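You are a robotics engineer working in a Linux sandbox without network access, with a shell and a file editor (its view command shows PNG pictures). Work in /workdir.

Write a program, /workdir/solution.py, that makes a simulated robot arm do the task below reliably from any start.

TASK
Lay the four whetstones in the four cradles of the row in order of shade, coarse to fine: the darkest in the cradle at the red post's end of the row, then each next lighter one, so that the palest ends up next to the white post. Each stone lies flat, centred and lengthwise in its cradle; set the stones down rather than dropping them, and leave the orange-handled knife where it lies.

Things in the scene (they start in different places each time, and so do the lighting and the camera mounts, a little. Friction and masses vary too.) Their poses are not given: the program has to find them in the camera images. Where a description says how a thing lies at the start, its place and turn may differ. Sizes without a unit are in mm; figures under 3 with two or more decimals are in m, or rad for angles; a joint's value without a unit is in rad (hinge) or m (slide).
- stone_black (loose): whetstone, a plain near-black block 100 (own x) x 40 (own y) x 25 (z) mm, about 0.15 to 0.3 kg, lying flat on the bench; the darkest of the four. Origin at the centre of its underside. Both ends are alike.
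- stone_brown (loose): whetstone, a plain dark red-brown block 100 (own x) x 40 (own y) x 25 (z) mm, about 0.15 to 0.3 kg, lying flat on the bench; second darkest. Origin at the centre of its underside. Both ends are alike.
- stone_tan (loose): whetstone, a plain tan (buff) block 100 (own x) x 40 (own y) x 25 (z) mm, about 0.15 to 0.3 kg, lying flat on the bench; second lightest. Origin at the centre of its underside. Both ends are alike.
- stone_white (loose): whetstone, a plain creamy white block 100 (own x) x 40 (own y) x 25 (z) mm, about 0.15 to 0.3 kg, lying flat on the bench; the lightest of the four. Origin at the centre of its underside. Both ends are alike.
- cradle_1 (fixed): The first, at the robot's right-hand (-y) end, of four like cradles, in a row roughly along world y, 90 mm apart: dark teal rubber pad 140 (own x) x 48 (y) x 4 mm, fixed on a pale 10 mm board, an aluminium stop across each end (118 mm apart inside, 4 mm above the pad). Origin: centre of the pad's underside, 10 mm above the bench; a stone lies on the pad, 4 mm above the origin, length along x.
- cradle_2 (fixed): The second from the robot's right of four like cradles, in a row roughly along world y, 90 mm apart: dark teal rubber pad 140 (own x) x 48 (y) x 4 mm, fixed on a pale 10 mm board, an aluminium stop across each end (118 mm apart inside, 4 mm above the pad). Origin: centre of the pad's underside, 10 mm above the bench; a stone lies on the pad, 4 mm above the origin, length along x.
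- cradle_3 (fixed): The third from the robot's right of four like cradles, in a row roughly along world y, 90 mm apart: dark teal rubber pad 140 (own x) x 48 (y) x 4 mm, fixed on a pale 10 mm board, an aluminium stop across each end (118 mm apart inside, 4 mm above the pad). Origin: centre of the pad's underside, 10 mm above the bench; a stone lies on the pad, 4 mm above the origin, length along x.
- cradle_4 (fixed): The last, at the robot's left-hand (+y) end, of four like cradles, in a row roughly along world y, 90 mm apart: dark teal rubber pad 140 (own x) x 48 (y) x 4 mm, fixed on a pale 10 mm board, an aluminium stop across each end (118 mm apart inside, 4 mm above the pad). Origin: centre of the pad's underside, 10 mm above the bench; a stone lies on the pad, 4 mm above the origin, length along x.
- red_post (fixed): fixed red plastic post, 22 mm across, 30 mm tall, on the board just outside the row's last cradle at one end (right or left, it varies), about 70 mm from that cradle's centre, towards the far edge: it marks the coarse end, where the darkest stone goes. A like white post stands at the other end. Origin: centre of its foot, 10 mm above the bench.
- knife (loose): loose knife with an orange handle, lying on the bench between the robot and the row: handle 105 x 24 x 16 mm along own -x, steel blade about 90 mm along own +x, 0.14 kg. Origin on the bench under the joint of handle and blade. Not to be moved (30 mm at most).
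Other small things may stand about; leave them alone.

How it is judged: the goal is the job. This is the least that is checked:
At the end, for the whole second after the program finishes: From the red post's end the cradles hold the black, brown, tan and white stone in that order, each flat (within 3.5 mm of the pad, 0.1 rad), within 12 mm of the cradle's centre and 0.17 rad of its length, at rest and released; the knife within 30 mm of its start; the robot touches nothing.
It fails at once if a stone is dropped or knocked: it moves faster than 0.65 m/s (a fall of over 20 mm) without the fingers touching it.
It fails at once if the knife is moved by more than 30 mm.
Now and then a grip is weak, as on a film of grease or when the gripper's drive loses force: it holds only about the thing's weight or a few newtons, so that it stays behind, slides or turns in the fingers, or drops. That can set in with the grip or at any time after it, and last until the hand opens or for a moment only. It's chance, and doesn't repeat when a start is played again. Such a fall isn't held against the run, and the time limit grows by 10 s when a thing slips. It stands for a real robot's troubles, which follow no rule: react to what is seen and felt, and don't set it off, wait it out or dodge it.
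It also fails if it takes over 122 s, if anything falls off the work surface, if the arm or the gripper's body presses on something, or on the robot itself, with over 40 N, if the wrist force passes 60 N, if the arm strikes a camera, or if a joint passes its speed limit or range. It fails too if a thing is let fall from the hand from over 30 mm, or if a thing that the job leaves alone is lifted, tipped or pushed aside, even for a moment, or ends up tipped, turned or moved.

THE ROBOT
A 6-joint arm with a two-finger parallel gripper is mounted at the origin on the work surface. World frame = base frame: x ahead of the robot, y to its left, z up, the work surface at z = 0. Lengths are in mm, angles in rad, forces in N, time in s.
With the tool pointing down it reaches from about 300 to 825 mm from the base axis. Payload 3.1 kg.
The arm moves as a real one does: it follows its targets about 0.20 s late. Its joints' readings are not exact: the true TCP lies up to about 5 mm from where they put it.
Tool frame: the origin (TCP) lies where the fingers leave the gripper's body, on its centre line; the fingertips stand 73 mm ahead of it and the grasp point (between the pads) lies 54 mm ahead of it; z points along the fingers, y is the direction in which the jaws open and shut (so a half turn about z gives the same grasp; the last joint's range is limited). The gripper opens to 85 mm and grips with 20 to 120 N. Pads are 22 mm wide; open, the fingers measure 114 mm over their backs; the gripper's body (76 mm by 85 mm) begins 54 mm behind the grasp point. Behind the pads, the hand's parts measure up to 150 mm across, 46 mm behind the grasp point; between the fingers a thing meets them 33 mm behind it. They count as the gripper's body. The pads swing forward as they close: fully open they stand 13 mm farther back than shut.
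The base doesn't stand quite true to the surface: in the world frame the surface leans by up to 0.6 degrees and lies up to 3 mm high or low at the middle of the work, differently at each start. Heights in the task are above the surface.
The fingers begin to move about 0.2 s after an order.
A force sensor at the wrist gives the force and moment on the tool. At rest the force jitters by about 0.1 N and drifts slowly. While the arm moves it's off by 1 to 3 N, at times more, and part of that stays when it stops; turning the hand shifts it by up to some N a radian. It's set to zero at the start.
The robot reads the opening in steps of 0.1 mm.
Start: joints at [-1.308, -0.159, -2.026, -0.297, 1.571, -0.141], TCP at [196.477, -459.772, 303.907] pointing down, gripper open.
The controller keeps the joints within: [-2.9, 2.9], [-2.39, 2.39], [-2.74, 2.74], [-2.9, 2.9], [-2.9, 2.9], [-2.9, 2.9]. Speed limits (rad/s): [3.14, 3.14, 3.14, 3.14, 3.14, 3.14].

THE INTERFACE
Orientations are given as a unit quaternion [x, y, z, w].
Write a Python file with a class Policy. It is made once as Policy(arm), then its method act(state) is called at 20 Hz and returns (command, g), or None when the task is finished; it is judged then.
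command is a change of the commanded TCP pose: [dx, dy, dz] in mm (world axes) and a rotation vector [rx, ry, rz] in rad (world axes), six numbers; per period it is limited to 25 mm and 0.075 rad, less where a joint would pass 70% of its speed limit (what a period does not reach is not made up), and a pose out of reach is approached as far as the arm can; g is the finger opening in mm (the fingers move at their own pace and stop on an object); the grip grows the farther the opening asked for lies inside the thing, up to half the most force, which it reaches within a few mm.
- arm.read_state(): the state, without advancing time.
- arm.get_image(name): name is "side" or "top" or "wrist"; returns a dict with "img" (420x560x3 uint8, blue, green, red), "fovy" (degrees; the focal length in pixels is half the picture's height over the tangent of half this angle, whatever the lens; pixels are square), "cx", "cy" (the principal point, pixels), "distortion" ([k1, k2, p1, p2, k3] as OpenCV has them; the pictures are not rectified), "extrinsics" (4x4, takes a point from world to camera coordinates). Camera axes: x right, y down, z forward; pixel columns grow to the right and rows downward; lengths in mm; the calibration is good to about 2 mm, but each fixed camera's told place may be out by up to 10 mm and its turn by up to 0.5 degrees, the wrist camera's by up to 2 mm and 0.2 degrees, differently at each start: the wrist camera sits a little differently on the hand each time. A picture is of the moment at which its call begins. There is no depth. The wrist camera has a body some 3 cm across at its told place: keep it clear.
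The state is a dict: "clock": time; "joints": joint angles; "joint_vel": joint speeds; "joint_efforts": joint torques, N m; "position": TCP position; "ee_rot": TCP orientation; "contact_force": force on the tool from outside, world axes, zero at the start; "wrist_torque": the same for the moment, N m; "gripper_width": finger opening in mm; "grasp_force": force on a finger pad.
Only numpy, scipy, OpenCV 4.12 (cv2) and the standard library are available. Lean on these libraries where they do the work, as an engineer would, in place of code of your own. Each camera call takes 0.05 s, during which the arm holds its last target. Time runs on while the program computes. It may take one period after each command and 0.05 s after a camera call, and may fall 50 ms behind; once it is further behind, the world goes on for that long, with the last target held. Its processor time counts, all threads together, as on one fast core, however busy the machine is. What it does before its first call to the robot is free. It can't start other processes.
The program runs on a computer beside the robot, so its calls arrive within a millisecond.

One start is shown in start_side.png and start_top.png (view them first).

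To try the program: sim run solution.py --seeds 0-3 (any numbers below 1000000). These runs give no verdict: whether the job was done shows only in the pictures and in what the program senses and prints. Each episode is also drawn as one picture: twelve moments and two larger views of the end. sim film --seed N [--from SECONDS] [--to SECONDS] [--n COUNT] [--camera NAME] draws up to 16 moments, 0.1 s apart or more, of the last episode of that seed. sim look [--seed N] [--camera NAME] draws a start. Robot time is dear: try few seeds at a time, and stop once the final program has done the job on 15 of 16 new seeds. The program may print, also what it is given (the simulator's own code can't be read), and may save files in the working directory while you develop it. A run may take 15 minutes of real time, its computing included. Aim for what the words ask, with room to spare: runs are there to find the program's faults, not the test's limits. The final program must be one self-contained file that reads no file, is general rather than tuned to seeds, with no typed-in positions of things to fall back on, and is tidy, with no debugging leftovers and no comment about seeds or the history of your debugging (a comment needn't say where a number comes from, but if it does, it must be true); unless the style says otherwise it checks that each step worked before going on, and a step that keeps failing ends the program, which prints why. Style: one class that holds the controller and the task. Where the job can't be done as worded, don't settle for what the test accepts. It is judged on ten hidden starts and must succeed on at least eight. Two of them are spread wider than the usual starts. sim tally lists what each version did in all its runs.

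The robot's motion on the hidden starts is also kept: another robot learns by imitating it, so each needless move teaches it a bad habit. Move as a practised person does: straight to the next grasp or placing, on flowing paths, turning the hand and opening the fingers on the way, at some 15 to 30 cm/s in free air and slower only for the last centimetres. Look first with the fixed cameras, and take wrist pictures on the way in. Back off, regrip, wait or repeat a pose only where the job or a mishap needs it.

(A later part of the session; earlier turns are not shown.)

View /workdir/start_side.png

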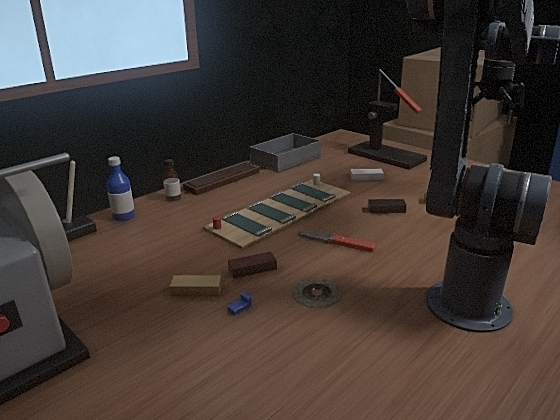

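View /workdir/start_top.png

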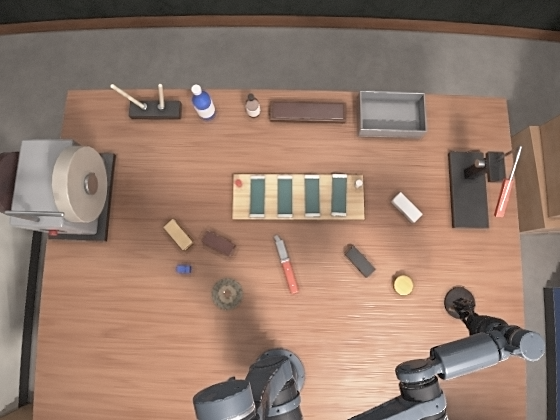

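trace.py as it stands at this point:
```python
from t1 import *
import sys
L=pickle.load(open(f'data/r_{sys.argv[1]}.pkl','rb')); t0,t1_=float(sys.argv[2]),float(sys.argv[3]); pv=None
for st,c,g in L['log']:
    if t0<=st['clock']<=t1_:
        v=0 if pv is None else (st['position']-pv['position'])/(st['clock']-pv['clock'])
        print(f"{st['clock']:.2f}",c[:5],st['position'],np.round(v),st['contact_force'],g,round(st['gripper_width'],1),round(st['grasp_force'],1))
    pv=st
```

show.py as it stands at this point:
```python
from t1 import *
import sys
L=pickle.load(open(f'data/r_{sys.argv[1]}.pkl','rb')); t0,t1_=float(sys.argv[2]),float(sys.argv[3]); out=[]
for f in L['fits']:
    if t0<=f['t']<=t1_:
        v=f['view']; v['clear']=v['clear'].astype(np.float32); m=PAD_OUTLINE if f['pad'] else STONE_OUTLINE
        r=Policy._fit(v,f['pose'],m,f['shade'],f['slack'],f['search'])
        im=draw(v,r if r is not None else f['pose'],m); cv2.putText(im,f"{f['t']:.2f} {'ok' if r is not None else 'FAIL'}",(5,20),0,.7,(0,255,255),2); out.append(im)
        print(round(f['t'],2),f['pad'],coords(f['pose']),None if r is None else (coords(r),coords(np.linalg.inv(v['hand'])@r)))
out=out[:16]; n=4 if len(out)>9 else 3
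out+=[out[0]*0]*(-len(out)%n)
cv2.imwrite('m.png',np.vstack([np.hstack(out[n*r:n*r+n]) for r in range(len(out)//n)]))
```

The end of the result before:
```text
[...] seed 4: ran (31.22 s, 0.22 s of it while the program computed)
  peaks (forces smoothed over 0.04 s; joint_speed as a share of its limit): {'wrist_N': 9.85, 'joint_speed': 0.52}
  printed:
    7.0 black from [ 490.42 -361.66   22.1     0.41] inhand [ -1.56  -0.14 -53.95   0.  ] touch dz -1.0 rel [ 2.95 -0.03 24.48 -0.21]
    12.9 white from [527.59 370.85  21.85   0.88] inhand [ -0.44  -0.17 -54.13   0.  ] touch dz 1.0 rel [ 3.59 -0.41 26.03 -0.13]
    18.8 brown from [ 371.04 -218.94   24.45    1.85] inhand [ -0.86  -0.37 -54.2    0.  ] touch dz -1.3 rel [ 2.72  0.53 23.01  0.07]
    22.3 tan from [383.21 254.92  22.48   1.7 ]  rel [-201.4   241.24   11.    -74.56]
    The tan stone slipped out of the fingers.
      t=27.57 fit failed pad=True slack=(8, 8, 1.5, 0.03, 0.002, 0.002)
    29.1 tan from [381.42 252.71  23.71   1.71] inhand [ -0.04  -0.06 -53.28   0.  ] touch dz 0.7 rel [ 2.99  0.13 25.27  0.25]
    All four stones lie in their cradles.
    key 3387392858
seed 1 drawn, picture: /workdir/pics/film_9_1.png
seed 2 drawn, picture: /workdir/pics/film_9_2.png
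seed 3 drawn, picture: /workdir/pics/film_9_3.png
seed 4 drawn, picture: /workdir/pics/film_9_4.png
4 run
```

```bash
cd /workdir; python3 trace.py 3266026491 21 32.5 | cut -c1-150 | awk 'NR%2==0'; python3 show.py 3266026491 21 40
```

View /workdir/m.png

View /workdir/pics/film_9_1.png

```text
21.05 [421.19 442.29 178.    -1.01   0.  ] [470.81 391.23 180.34] [-180.  202.   -1.] [1.46 1.44 0.05] 60.0 60.1 0.0
21.15 [406.08 459.07 178.    -1.1    0.  ] [452.86 411.47 180.33] [-180.  202.    1.] [ 1.28  1.48 -0.84] 60.0 60.1 0.0
21.25 [395.32 471.02 171.25  -1.17   0.  ] [434.37 430.93 180.32] [-186.  192.    0.] [ 0.29  0.11 -0.8 ] 60.0 60.1 0.0
21.35 [390.05 479.01 157.5   -1.22   0.  ] [415.48 449.4  179.82] [-189.  184.  -10.] [-0.01  0.3   0.85] 60.0 60.1 0.0
21.50 [392.24 482.85 136.5   -1.24   0.  ] [397.11 468.38 171.46] [-68.  80. -59.] [-0.2  -0.34 -0.16] 60.0 60.1 0.0
21.60 [392.24 482.85 122.5   -1.24   0.  ] [393.19 476.49 161.14] [ -23.   68. -129.] [-1.46  0.06  0.68] 60.0 60.1 0.0
21.70 [392.45 483.1  108.5   -1.24   0.  ] [392.15 480.6  146.19] [  -4.   38. -142.] [-0.21 -0.09  0.37] 60.0 60.1 0.0
21.85 [392.45 483.1   87.5   -1.24   0.  ] [393.42 484.24 129.11] [ 12.  22. -92.] [-0.05 -0.56  0.79] 60.0 60.1 0.0
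21.95 [392.45 483.1   78.62  -1.24   0.  ] [394.48 485.65 116.36] [   4.    6. -155.] [0.2  0.22 0.44] 60.0 60.1 0.0
22.05 [392.45 483.1   74.19  -1.24   0.  ] [394.09 485.35 100.26] [  -2.   -2. -148.] [ 0.15 -0.64 -0.28] 60.0 60.1 0.0
22.15 [392.45 483.1   74.19  -1.24   0.  ] [393.95 485.25  89.04] [  -3.   -3. -105.] [ 0.19  0.17 -0.43] 60.0 60.1 0.0
22.25 [392.45 483.1   74.19  -1.24   0.  ] [393.16 484.54  81.15] [ -7.  -6. -65.] [ 0.32 -0.11 -0.24] 30.0 60.1 0.0
22.35 [392.45 483.1   74.19  -1.24   0.  ] [392.96 484.09  77.71] [ -1.  -4. -28.] [-0.31 -0.29  0.24] 30.0 60.1 0.0
22.45 [392.45 483.1   74.19  -1.24   0.  ] [392.78 483.79  76.09] [ -2.  -3. -13.] [-0.08 -0.13  0.07] 30.0 54.1 0.0
22.55 [392.45 483.1   76.44  -1.24   0.  ] [392.71 483.6   75.43] [ 0. -1. -3.] [-4.65 -6.5  21.14] 30.0 39.5 23.7
22.65 [392.45 483.1   87.69  -1.24   0.  ] [392.93 483.77  75.76] [-1.  0. -1.] [-0.48 -0.13  3.37] 30.0 38.6 64.5
22.75 [393.73 481.25 106.19  -1.23   0.  ] [392.55 483.44  75.82] [-8. -7.  1.] [0.88 0.68 0.14] 30.0 38.6 63.6
22.85 [400.1  471.98 122.5   -1.19   0.  ] [391.04 481.87  81.09] [-8. -8. 89.] [-0.19 -0.05 -2.64] 30.0 39.8 10.5
22.95 [411.57 455.29 132.32  -1.12   0.  ] [391.77 481.68  97.55] [  8.  -9. 166.] [-0.68  1.05  0.72] 30.0 36.9 0.0
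23.10 [420.68 442.44 147.26  -1.06   0.  ] [399.74 472.26 118.77] [ 50. -74. 107.] [-0.99  1.16 -0.69] 60.0 30.0 0.0
23.20 [424.88 437.12 166.26  -1.01   0.  ] [406.79 461.21 127.73] [  81. -120.   95.] [ 1.07  0.16 -0.68] 60.0 30.0 0.0
23.30 [424.09 439.3  185.26  -0.99   0.  ] [414.91 450.24 141.02] [  80. -105.  145.] [0.78 0.78 0.64] 60.0 35.9 0.0
23.40 [418.24 448.92 200.44  -1.     0.  ] [420.9  439.79 154.94] [  52. -105.  130.] [-0.17 -0.47 -0.1 ] 60.0 50.7 0.0
23.50 [407.55 465.35 209.12  -1.04   0.  ] [422.73 437.6  171.13] [-19.  35. 176.] [ 0.37 -0.23 -0.61] 60.0 59.9 0.0
23.60 [398.55 478.99 211.19  -1.09   0.  ] [420.93 443.1  186.86] [-19.  60. 145.] [ 0.91 -0.37  0.97] 60.0 60.1 0.0
23.70 [393.13 487.2  211.19  -1.11   0.  ] [413.76 454.91 197.18] [-87. 134.  89.] [0.37 0.82 0.36] 60.0 60.1 0.0
23.80 [391.41 489.82 211.19  -1.12  -0.  ] [404.61 467.77 202.68] [-94. 125.  49.] [ 0.66 -0.4  -0.02] 60.0 60.1 0.0
23.90 [391.41 489.82 211.19  -1.12   0.  ] [395.35 479.75 207.62] [-94. 116.  44.] [-0.25  0.54  1.  ] 60.0 60.1 0.0
24.00 [391.41 489.82 211.19  -1.12  -0.  ] [392.4  484.83 209.69] [-9. 31. 12.] [0.65 0.73 0.1 ] 60.0 60.1 0.0
24.10 [391.41 489.82 211.19  -1.12   0.  ] [391.23 487.53 210.49] [-12.  26.   7.] [-0.26  0.33  0.17] 60.0 60.1 0.0
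24.30 [393.74 482.42 206.31  -1.17   0.09] [391.33 489.12 210.93] [1. 6. 1.] [0.4  0.12 0.25] 60.0 60.1 0.0
24.40 [395.5  476.83 194.43  -1.2    0.15] [390.63 490.23 211.11] [-13.  21.   4.] [-0.13  0.55 -0.25] 60.0 60.1 0.0
24.50 [396.58 473.38 180.43  -1.22   0.19] [392.73 487.1  207.36] [ 23. -51. -66.] [ 1.37 -0.26 -0.32] 60.0 60.1 0.0
24.60 [396.98 472.11 166.43  -1.23   0.2 ] [395.55 481.65 199.65] [ 28. -48. -84.] [-0.19 -0.28  0.35] 60.0 60.1 0.0
24.70 [396.98 472.11 152.43  -1.23   0.2 ] [397.57 477.12 187.17] [  21.  -44. -131.] [ 0.24  0.13 -0.83] 60.0 60.1 0.0
24.80 [396.27 474.24 138.43  -1.23   0.2 ] [400.22 473.47 173.92] [  28.  -34. -134.] [ 0.51 -0.43 -1.15] 60.0 60.1 0.0
24.95 [395.73 475.89 117.43  -1.23   0.19] [401.85 471.14 155.14] [ -10.    8. -106.] [-0.13 -0.52 -1.34] 60.0 60.1 0.0
25.05 [395.73 475.89 103.43  -1.23   0.19] [401.78 473.22 142.76] [  -3.   19. -146.] [-0.   -0.37 -0.06] 60.0 60.1 0.0
25.15 [395.73 475.89  91.94  -1.23   0.19] [401.02 474.3  126.61] [  -6.   11. -155.] [ 0.7  -0.21 -0.73] 60.0 60.1 0.0
25.25 [395.73 475.89  88.43  -1.23   0.19] [400.65 475.01 112.03] [  -4.    5. -144.] [ 0.03 -0.62 -0.79] 60.0 60.1 0.0
25.35 [395.73 475.89  86.43  -1.23   0.19] [400.27 474.89 100.36] [  -5.   -2. -104.] [ 0.13 -0.62 -1.26] 60.0 60.1 0.0
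25.45 [395.73 475.89  84.43  -1.23   0.19] [399.05 475.01  93.32] [-12.   2. -60.] [ 0.03 -0.85 -1.12] 60.0 60.1 0.0
25.55 [395.73 475.89  82.43  -1.23   0.19] [398.01 475.22  89.2 ] [-10.   2. -37.] [ 0.26 -0.84 -1.25] 60.0 60.1 0.0
25.65 [395.73 475.89  80.43  -1.23   0.19] [397.05 475.61  86.31] [ -8.   3. -27.] [ 0.03 -0.56 -0.83] 60.0 60.1 0.0
25.75 [395.73 475.89  78.43  -1.23   0.19] [396.47 475.8   83.83] [ -5.   2. -24.] [ 0.22 -0.54 -0.95] 60.0 60.1 0.0
25.85 [395.73 475.89  76.43  -1.23   0.19] [396.13 475.88  81.56] [ -3.   0. -22.] [ 0.44 -0.44 -0.61] 60.0 60.1 0.0
25.95 [395.73 475.89  74.43  -1.23   0.19] [395.94 475.91  79.4 ] [ -2.   0. -21.] [ 0.29 -0.45 -0.45] 60.0 60.1 0.0
26.05 [395.73 475.89  72.43  -1.23   0.19] [395.83 475.91  77.3 ] [ -1.  -0. -21.] [ 0.53 -0.69 -0.53] 60.0 60.1 0.0
26.15 [395.73 475.89  70.43  -1.23   0.19] [395.76 475.89  75.21] [ -1.  -0. -21.] [ 0.1  -0.73 -0.89] 60.0 60.1 0.0
26.25 [395.73 475.89  68.43  -1.23   0.19] [395.68 475.85  73.13] [ -1.  -1. -21.] [ 0.48 -0.72 -0.86] 60.0 60.1 0.0
26.35 [395.73 475.89  66.43  -1.23   0.19] [395.6  475.79  71.03] [ -1.  -1. -21.] [ 0.28 -0.8  -0.87] 60.0 60.1 0.0
26.45 [395.73 475.89  64.43  -1.23   0.19] [395.5  475.72  68.9 ] [ -1.  -1. -21.] [-0.01 -0.57 -0.85] 60.0 60.1 0.0
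26.55 [395.73 475.89  62.43  -1.23   0.19] [395.4  475.63  66.78] [ -1.  -1. -21.] [-0.02 -0.79 -0.84] 60.0 60.1 0.0
26.65 [395.73 475.89  60.47  -1.23   0.19] [395.49 475.73  65.34] [ 3.  3. -7.] [-3.06 -4.14  5.36] 60.0 60.1 2.7
26.75 [394.25 479.37  71.75  -1.23   0.16] [395.69 475.94  64.74] [ 2.  2. -5.] [-12.22 -14.84  19.96] 60.0 59.9 10.3
26.85 [390.8  487.48  87.5   -1.23   0.1 ] [395.65 476.03  64.71] [-1.  1.  0.] [-12.4  -15.01  21.51] 60.0 59.9 10.9
26.95 [387.74 494.68 106.5   -1.23   0.04] [395.   475.7   65.96] [-6. -7. 14.] [-0.33  0.77  0.01] 60.0 60.1 0.0
27.05 [386.1  498.54 125.5   -1.23   0.01] [391.09 480.94  74.99] [-33.  71. 129.] [-0.45  0.28 -0.94] 60.0 60.1 0.0
27.15 [385.84 499.14 144.5   -1.23   0.  ] [388.41 488.51  91.99] [-31.  74. 174.] [ 0.48 -0.73 -0.12] 60.0 60.1 0.0
27.25 [385.84 499.14 163.5   -1.23  -0.  ] [383.42 495.76 110.14] [-57.  73. 184.] [ 0.13 -0.03  0.22] 60.0 60.1 0.0
27.35 [385.84 499.14 181.32  -1.23   0.  ] [381.38 499.1  128.86] [ 17.  -0. 187.] [-0.01 -0.4  -0.08] 60.0 60.1 0.0
27.45 [385.84 499.14 193.1   -1.23  -0.  ] [381.59 499.79 147.65] [ -3.  10. 188.] [ 0.02  0.32 -0.75] 60.0 60.1 0.0
27.55 [385.84 499.14 198.38  -1.23   0.  ] [381.31 500.63 165.14] [ -0.   6. 168.] [ 0.32 -0.6   0.38] 60.0 60.1 0.0
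27.65 [385.84 499.14 198.49  -1.23  -0.  ] [381.5  500.72 178.34] [ -0.   1. 119.] [ 0.02 -0.27  0.26] 60.0 60.1 0.0
27.75 [385.84 499.14 198.49  -1.23   0.  ] [382.17 500.4  187.09] [ 8. -1. 80.] [-0.37  0.    0.37] 60.0 60.1 0.0
27.85 [385.84 499.14 198.49  -1.23  -0.  ] [382.81 500.45 192.45] [ 7. -1. 45.] [-0.08 -0.07  0.33] 60.0 60.1 0.0
28.05 [394.37 478.32 194.24  -1.23   0.09] [383.36 500.55 196.56] [ 3.  0. 17.] [-0.14  0.2  -0.04] 60.0 60.1 0.0
28.15 [400.43 463.55 183.49  -1.23   0.16] [385.91 498.18 199.17] [ 38. -36.  38.] [-0.95  2.22  0.53] 60.0 60.1 0.0
28.25 [404.02 454.78 169.49  -1.23   0.2 ] [393.17 485.82 197.2 ] [  74. -143.  -50.] [ 0.1  -0.42  0.59] 60.0 60.1 0.0
28.35 [405.07 452.22 155.49  -1.23   0.21] [400.31 471.05 187.94] [  66. -140. -100.] [ 0.79 -0.59 -1.15] 60.0 60.1 0.0
28.45 [405.07 452.22 141.49  -1.23   0.21] [408.41 458.66 180.21] [  90. -114.  -74.] [ 0.43 -0.89  0.34] 60.0 60.1 0.0
28.55 [404.45 453.69 128.11  -1.23   0.2 ] [410.63 453.35 167.43] [ -12.  -19. -135.] [ 0.18 -1.35 -0.35] 60.0 60.1 0.0
28.70 [401.29 461.15 110.48  -1.23   0.15] [411.21 451.06 148.98] [   8.  -12. -105.] [-0.33 -1.18 -0.97] 60.0 60.1 0.0
28.80 [401.05 461.7   96.48  -1.23   0.15] [410.76 452.01 135.47] [ -23.   14. -163.] [ 0.87 -0.27  0.06] 60.0 60.1 0.0
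28.90 [401.05 461.7   86.1   -1.23   0.15] [406.02 455.03 118.16] [ -44.   34. -162.] [ 0.15 -1.   -0.31] 60.0 60.1 0.0
29.05 [400.26 464.15  86.47  -1.23   0.11] [400.77 460.02  98.05] [ -31.   31. -125.] [-0.34  0.45 -1.45] 60.0 60.1 0.0
29.15 [400.22 464.26  84.77  -1.23   0.11] [402.63 459.24  90.52] [ 19.  -7. -63.] [ 0.03 -0.6  -1.24] 60.0 60.1 0.0
29.30 [400.89 462.07  92.82  -1.25   0.07] [404.8  460.64  88.44] [11. 14. -6.] [ 0.05 -0.53 -0.38] 60.0 60.1 0.0
29.40 [400.95 461.87  97.31  -1.25   0.07] [403.18 461.78  87.06] [-18.   6. -13.] [-0.13  0.   -0.03] 60.0 60.1 0.0
29.55 [401.94 460.23  94.31  -1.24   0.08] [400.92 461.58  89.56] [-11.   2.  36.] [ 0.25 -0.24 -0.36] 60.0 60.1 0.0
29.65 [401.94 460.23  92.31  -1.24   0.08] [399.7  463.17  93.47] [-17.  15.  27.] [ 0.17 -0.49 -0.04] 60.0 60.1 0.0
29.75 [401.94 460.23  90.31  -1.24   0.08] [397.89 464.68  93.76] [-18.  15.  -1.] [ 0.08 -0.35 -0.18] 60.0 60.1 0.0
29.85 [401.94 460.23  88.31  -1.24   0.08] [398.16 464.53  93.84] [ 18. -13.   2.] [ 0.53 -0.33 -0.08] 60.0 60.1 0.0
29.95 [401.94 460.23  86.31  -1.24   0.08] [400.66 463.71  95.03] [25. -2. 19.] [ 0.44 -0.17  0.18] 60.0 60.1 0.0
30.05 [401.94 460.23  84.31  -1.24   0.08] [402.01 462.79  93.24] [ 10. -11. -29.] [-0.17 -0.42 -0.17] 60.0 60.1 0.0
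30.15 [401.94 460.23  82.31  -1.24   0.08] [402.67 461.99  90.48] [  3.  -9. -31.] [-0.08 -0.34  0.2 ] 60.0 60.1 0.0
30.25 [401.94 460.23  80.31  -1.24   0.08] [402.42 461.03  86.83] [ -2.  -8. -34.] [-0.11 -0.17 -0.02] 60.0 60.1 0.0
30.35 [401.94 460.23  78.31  -1.24   0.08] [402.33 460.61  84.04] [ -1.  -4. -27.] [ 0.37 -0.42 -0.15] 60.0 60.1 0.0
30.45 [401.94 460.23  76.31  -1.24   0.08] [402.21 460.39  81.56] [ -1.  -2. -24.] [ 0.3  -0.28 -0.21] 60.0 60.1 0.0
30.55 [401.94 460.23  74.31  -1.24   0.08] [402.12 460.29  79.31] [ -1.  -1. -22.] [ 0.02 -0.29 -0.21] 60.0 60.1 0.0
30.65 [401.94 460.23  72.31  -1.24   0.08] [402.07 460.24  77.18] [ -0.  -0. -21.] [-0.01 -0.12  0.13] 60.0 60.1 0.0
30.75 [401.94 460.23  72.27  -1.24   0.08] [402.03 460.23  75.12] [ -0.  -0. -21.] [-0.3  -0.32 -0.27] 30.0 60.1 0.0
30.85 [401.94 460.23  72.27  -1.24   0.08] [401.95 460.15  73.4 ] [ -1.  -1. -15.] [-0.15 -0.48 -0.22] 30.0 60.1 0.0
30.95 [401.94 460.23  72.27  -1.24   0.08] [401.98 460.18  72.72] [ 0.  0. -5.] [ 0.18 -0.41 -0.32] 30.0 54.2 0.0
31.05 [401.94 460.23  74.52  -1.24   0.08] [401.97 460.32  72.64] [0. 3. 2.] [-8.99 -8.27 17.93] 30.0 39.5 29.0
31.15 [401.94 460.23  85.77  -1.24   0.08] [402.15 460.46  72.88] [ 0. -1. -1.] [-0.14 -0.17  0.81] 30.0 38.7 64.4
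31.25 [403.32 458.46 104.27  -1.23   0.08] [401.8  460.04  73.12] [-7. -9.  4.] [ 0.46  0.42 -1.4 ] 30.0 38.7 63.7
31.35 [410.26 449.6  120.93  -1.19   0.08] [400.82 459.28  79.94] [ -1.  -1. 108.] [ 0.03  0.01 -2.24] 30.0 39.6 18.6
31.45 [422.74 433.66 131.09  -1.12   0.08] [402.43 457.13  94.87] [ 22. -35. 148.] [-0.93  0.   -0.77] 30.0 39.6 10.4
31.60 [432.75 421.47 146.37  -1.05   0.07] [409.98 447.03 114.5 ] [ 50. -76.  99.] [-0.06  0.56 -0.75] 60.0 30.0 0.0
31.70 [437.51 416.61 165.37  -1.     0.06] [417.46 436.14 123.36] [  83. -119.   93.] [-0.27 -0.55 -0.28] 60.0 30.0 0.0
31.80 [436.93 418.98 184.37  -0.97   0.04] [425.83 425.18 135.82] [  86. -103.  141.] [ 0.45 -0.26 -0.35] 60.0 35.9 0.0
31.90 [430.94 428.55 199.86  -0.97   0.03] [434.56 416.52 152.87] [ 86. -82. 175.] [ 0.87 -0.23 -0.38] 60.0 50.7 0.0
32.00 [419.43 445.22 208.86  -1.     0.02] [436.3  416.42 170.68] [-15.  36. 177.] [ 0.16  0.09 -0.16] 60.0 59.9 0.0
32.10 [406.22 463.63 211.19  -1.05   0.01] [434.72 421.32 186.26] [-20.  57. 145.] [ 2.09 -0.81  0.05] 60.0 60.1 0.0
32.20 [396.8  476.76 211.19  -1.09   0.  ] [425.93 435.   197.08] [-101.  152.   95.] [0.55 0.04 0.61] 60.0 60.1 0.0
32.30 [391.17 484.6  211.19  -1.11   0.  ] [415.11 450.16 202.71] [-112.  150.   49.] [ 0.74  0.34 -0.26] 60.0 60.1 0.0
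32.40 [389.45 487.   211.19  -1.12   0.  ] [404.28 465.24 208.38] [-109.  151.   52.] [ 0.88  0.52 -0.15] 60.0 60.1 0.0
32.50 [389.45 487.   211.19  -1.12   0.  ] [393.62 477.63 209.62] [-94. 107.   5.] [0.32 0.12 0.08] 60.0 60.1 0.0
21.35 False [390.49 483.78  21.35   1.92   0.     0.  ] (array([392.22, 482.88,  21.99,   1.9 ,  -0.  ,   0.  ]), array([ -40.95,   -4.17, -157.73,    2.95,   -0.  ,    0.  ]))
21.7 False [392.22 482.88  21.99   1.9   -0.     0.  ] (array([392.41, 483.16,  21.19,   1.9 ,  -0.  ,   0.  ]), array([  -1.6 ,    1.19, -125.01,    3.12,    0.  ,   -0.  ]))
22.95 False [391.68 481.18  43.31  -1.23  -0.    -0.  ] (array([392.2 , 481.77,  21.06,  -1.23,   0.11,  -0.  ]), array([  0.07,   0.79, -76.49,  -0.  ,   0.11,  -0.  ]))
24.15 False [390.92 481.31  24.19   1.92   0.     0.  ] (array([391.8 , 481.96,  13.44,   1.91,  -0.2 ,   0.03]), array([   5.83,   -2.1 , -197.29,    3.03,   -0.2 ,    0.03]))
24.2 False [391.8  481.96  13.44   1.91  -0.2    0.03] (array([391.91, 481.73,  13.9 ,   1.91,  -0.2 ,   0.03]), array([   6.39,   -2.35, -196.92,    3.03,   -0.2 ,    0.03]))
24.8 False [391.91 481.73  13.9    1.91  -0.2    0.03] (array([390.81, 484.99,   8.49,   1.91,  -0.19,   0.03]), array([  15.71,   -1.42, -165.34,    3.13,   -0.01,    0.01]))
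27.9 False [391.81 481.99  26.49   1.92   0.     0.  ] (array([392.86, 480.38,  16.98,   1.91,  -0.21,   0.04]), array([  22.55,    3.49, -176.94,   -3.14,   -0.21,    0.03]))
27.95 False [392.86 480.38  16.98   1.91  -0.21   0.04] (array([392.88, 480.42,  17.22,   1.92,  -0.21,   0.04]), array([  22.37,    3.2 , -177.82,   -3.14,   -0.21,    0.03]))
28.55 False [392.88 480.42  17.22   1.92  -0.21   0.04] (array([389.97, 487.09,   7.97,   1.91,  -0.15,   0.04]), array([  -7.88,   -4.71, -164.03,   -3.14,    0.04,    0.02]))
28.95 False [389.97 487.09   7.97   1.91  -0.15   0.04] (array([389.81, 487.9 ,   9.24,   1.91,  -0.11,   0.04]), array([ -17.38,    1.02, -105.41,   -3.14,    0.05,   -0.  ]))
29.2 False [389.81 487.9    9.24   1.91  -0.11   0.04] (array([391.42, 483.59,  19.39,   1.89,  -0.07,   0.04]), array([-17.53,  -0.89, -72.75,   3.13,   0.06,   0.  ]))
29.45 False [391.42 483.59  19.39   1.89  -0.07   0.04] (array([391.98, 482.53,  21.16,   1.9 ,  -0.08,   0.04]), array([-16.9 ,   0.03, -66.8 ,   3.14,   0.01,   0.  ]))
31.45 False [391.91 478.97  43.34  -1.23   0.08  -0.05] (array([391.52, 480.02,  26.56,  -1.22,  -0.04,  -0.05]), array([-19.62,   0.8 , -70.17,   0.  ,  -0.12,  -0.  ]))
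32.75 False [393.   474.51  39.19   1.92   0.     0.  ] (array([391.72, 478.05,  14.66,   1.94,  -0.17,   0.02]), array([   8.02,   -1.11, -196.17,    3.05,   -0.17,    0.02]))
32.8 False [391.72 478.05  14.66   1.94  -0.17   0.02] (array([391.81, 477.87,  14.93,   1.94,  -0.18,   0.02]), array([   8.65,   -1.22, -195.96,    3.05,   -0.18,    0.02]))
33.35 False [391.81 477.87  14.93   1.94  -0.18   0.02] (array([389.9 , 482.92,   7.97,   1.93,  -0.16,   0.02]), array([ -10.64,   -3.75, -162.27,    3.14,   -0.01,    0.01]))
33.75 False [389.9  482.92   7.97   1.93  -0.16   0.02] (array([389.29, 484.27,   9.12,   1.93,  -0.11,   0.02]), array([ -17.78,   -4.49, -106.93,   -3.14,    0.04,    0.  ]))
34.05 False [389.29 484.27   9.12   1.93  -0.11   0.02] (array([391.18, 479.78,  20.26,   1.92,  -0.1 ,   0.03]), array([-17.22,  -0.81, -69.62,   3.13,   0.03,   0.  ]))
34.15 False [391.18 479.78  20.26   1.92  -0.1    0.03] (array([391.73, 478.66,  21.06,   1.93,  -0.1 ,   0.03]), array([-12.03,   1.94, -66.24,   3.14,   0.02,   0.  ]))
35.6 False [391.84 475.92  43.57  -1.19   0.1   -0.03] (array([392.96, 477.15,  44.97,  -1.19,   0.13,  -0.03]), array([-20.64,   1.46, -52.37,  -0.  ,   0.03,  -0.  ]))
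37.0 False [584.32 198.33  80.41  -0.02   0.02  -0.  ] None
37.0 True [613.96 161.44  10.19   0.14   0.     0.  ] (array([610.24, 162.22,  10.05,   0.14,   0.  ,   0.  ]), array([   7.98,  -34.  , -123.71,    0.16,   -0.02,   -0.  ]))
37.3 False [606.47 161.75  62.02   0.11   0.01  -0.  ] None
37.3 True [610.24 162.22  10.05   0.14   0.     0.  ] (array([610.07, 162.65,   9.93,   0.13,   0.  ,  -0.  ]), array([ -15.65,    1.99, -105.78,    0.02,   -0.01,    0.  ]))
38.15 False [611.15 161.33  38.23   0.13  -0.    -0.  ] (array([614.84, 161.87,  36.5 ,   0.13,  -0.  ,   0.  ]), array([-15.95,   0.97, -54.83,  -0.  ,  -0.  ,   0.  ]))
```

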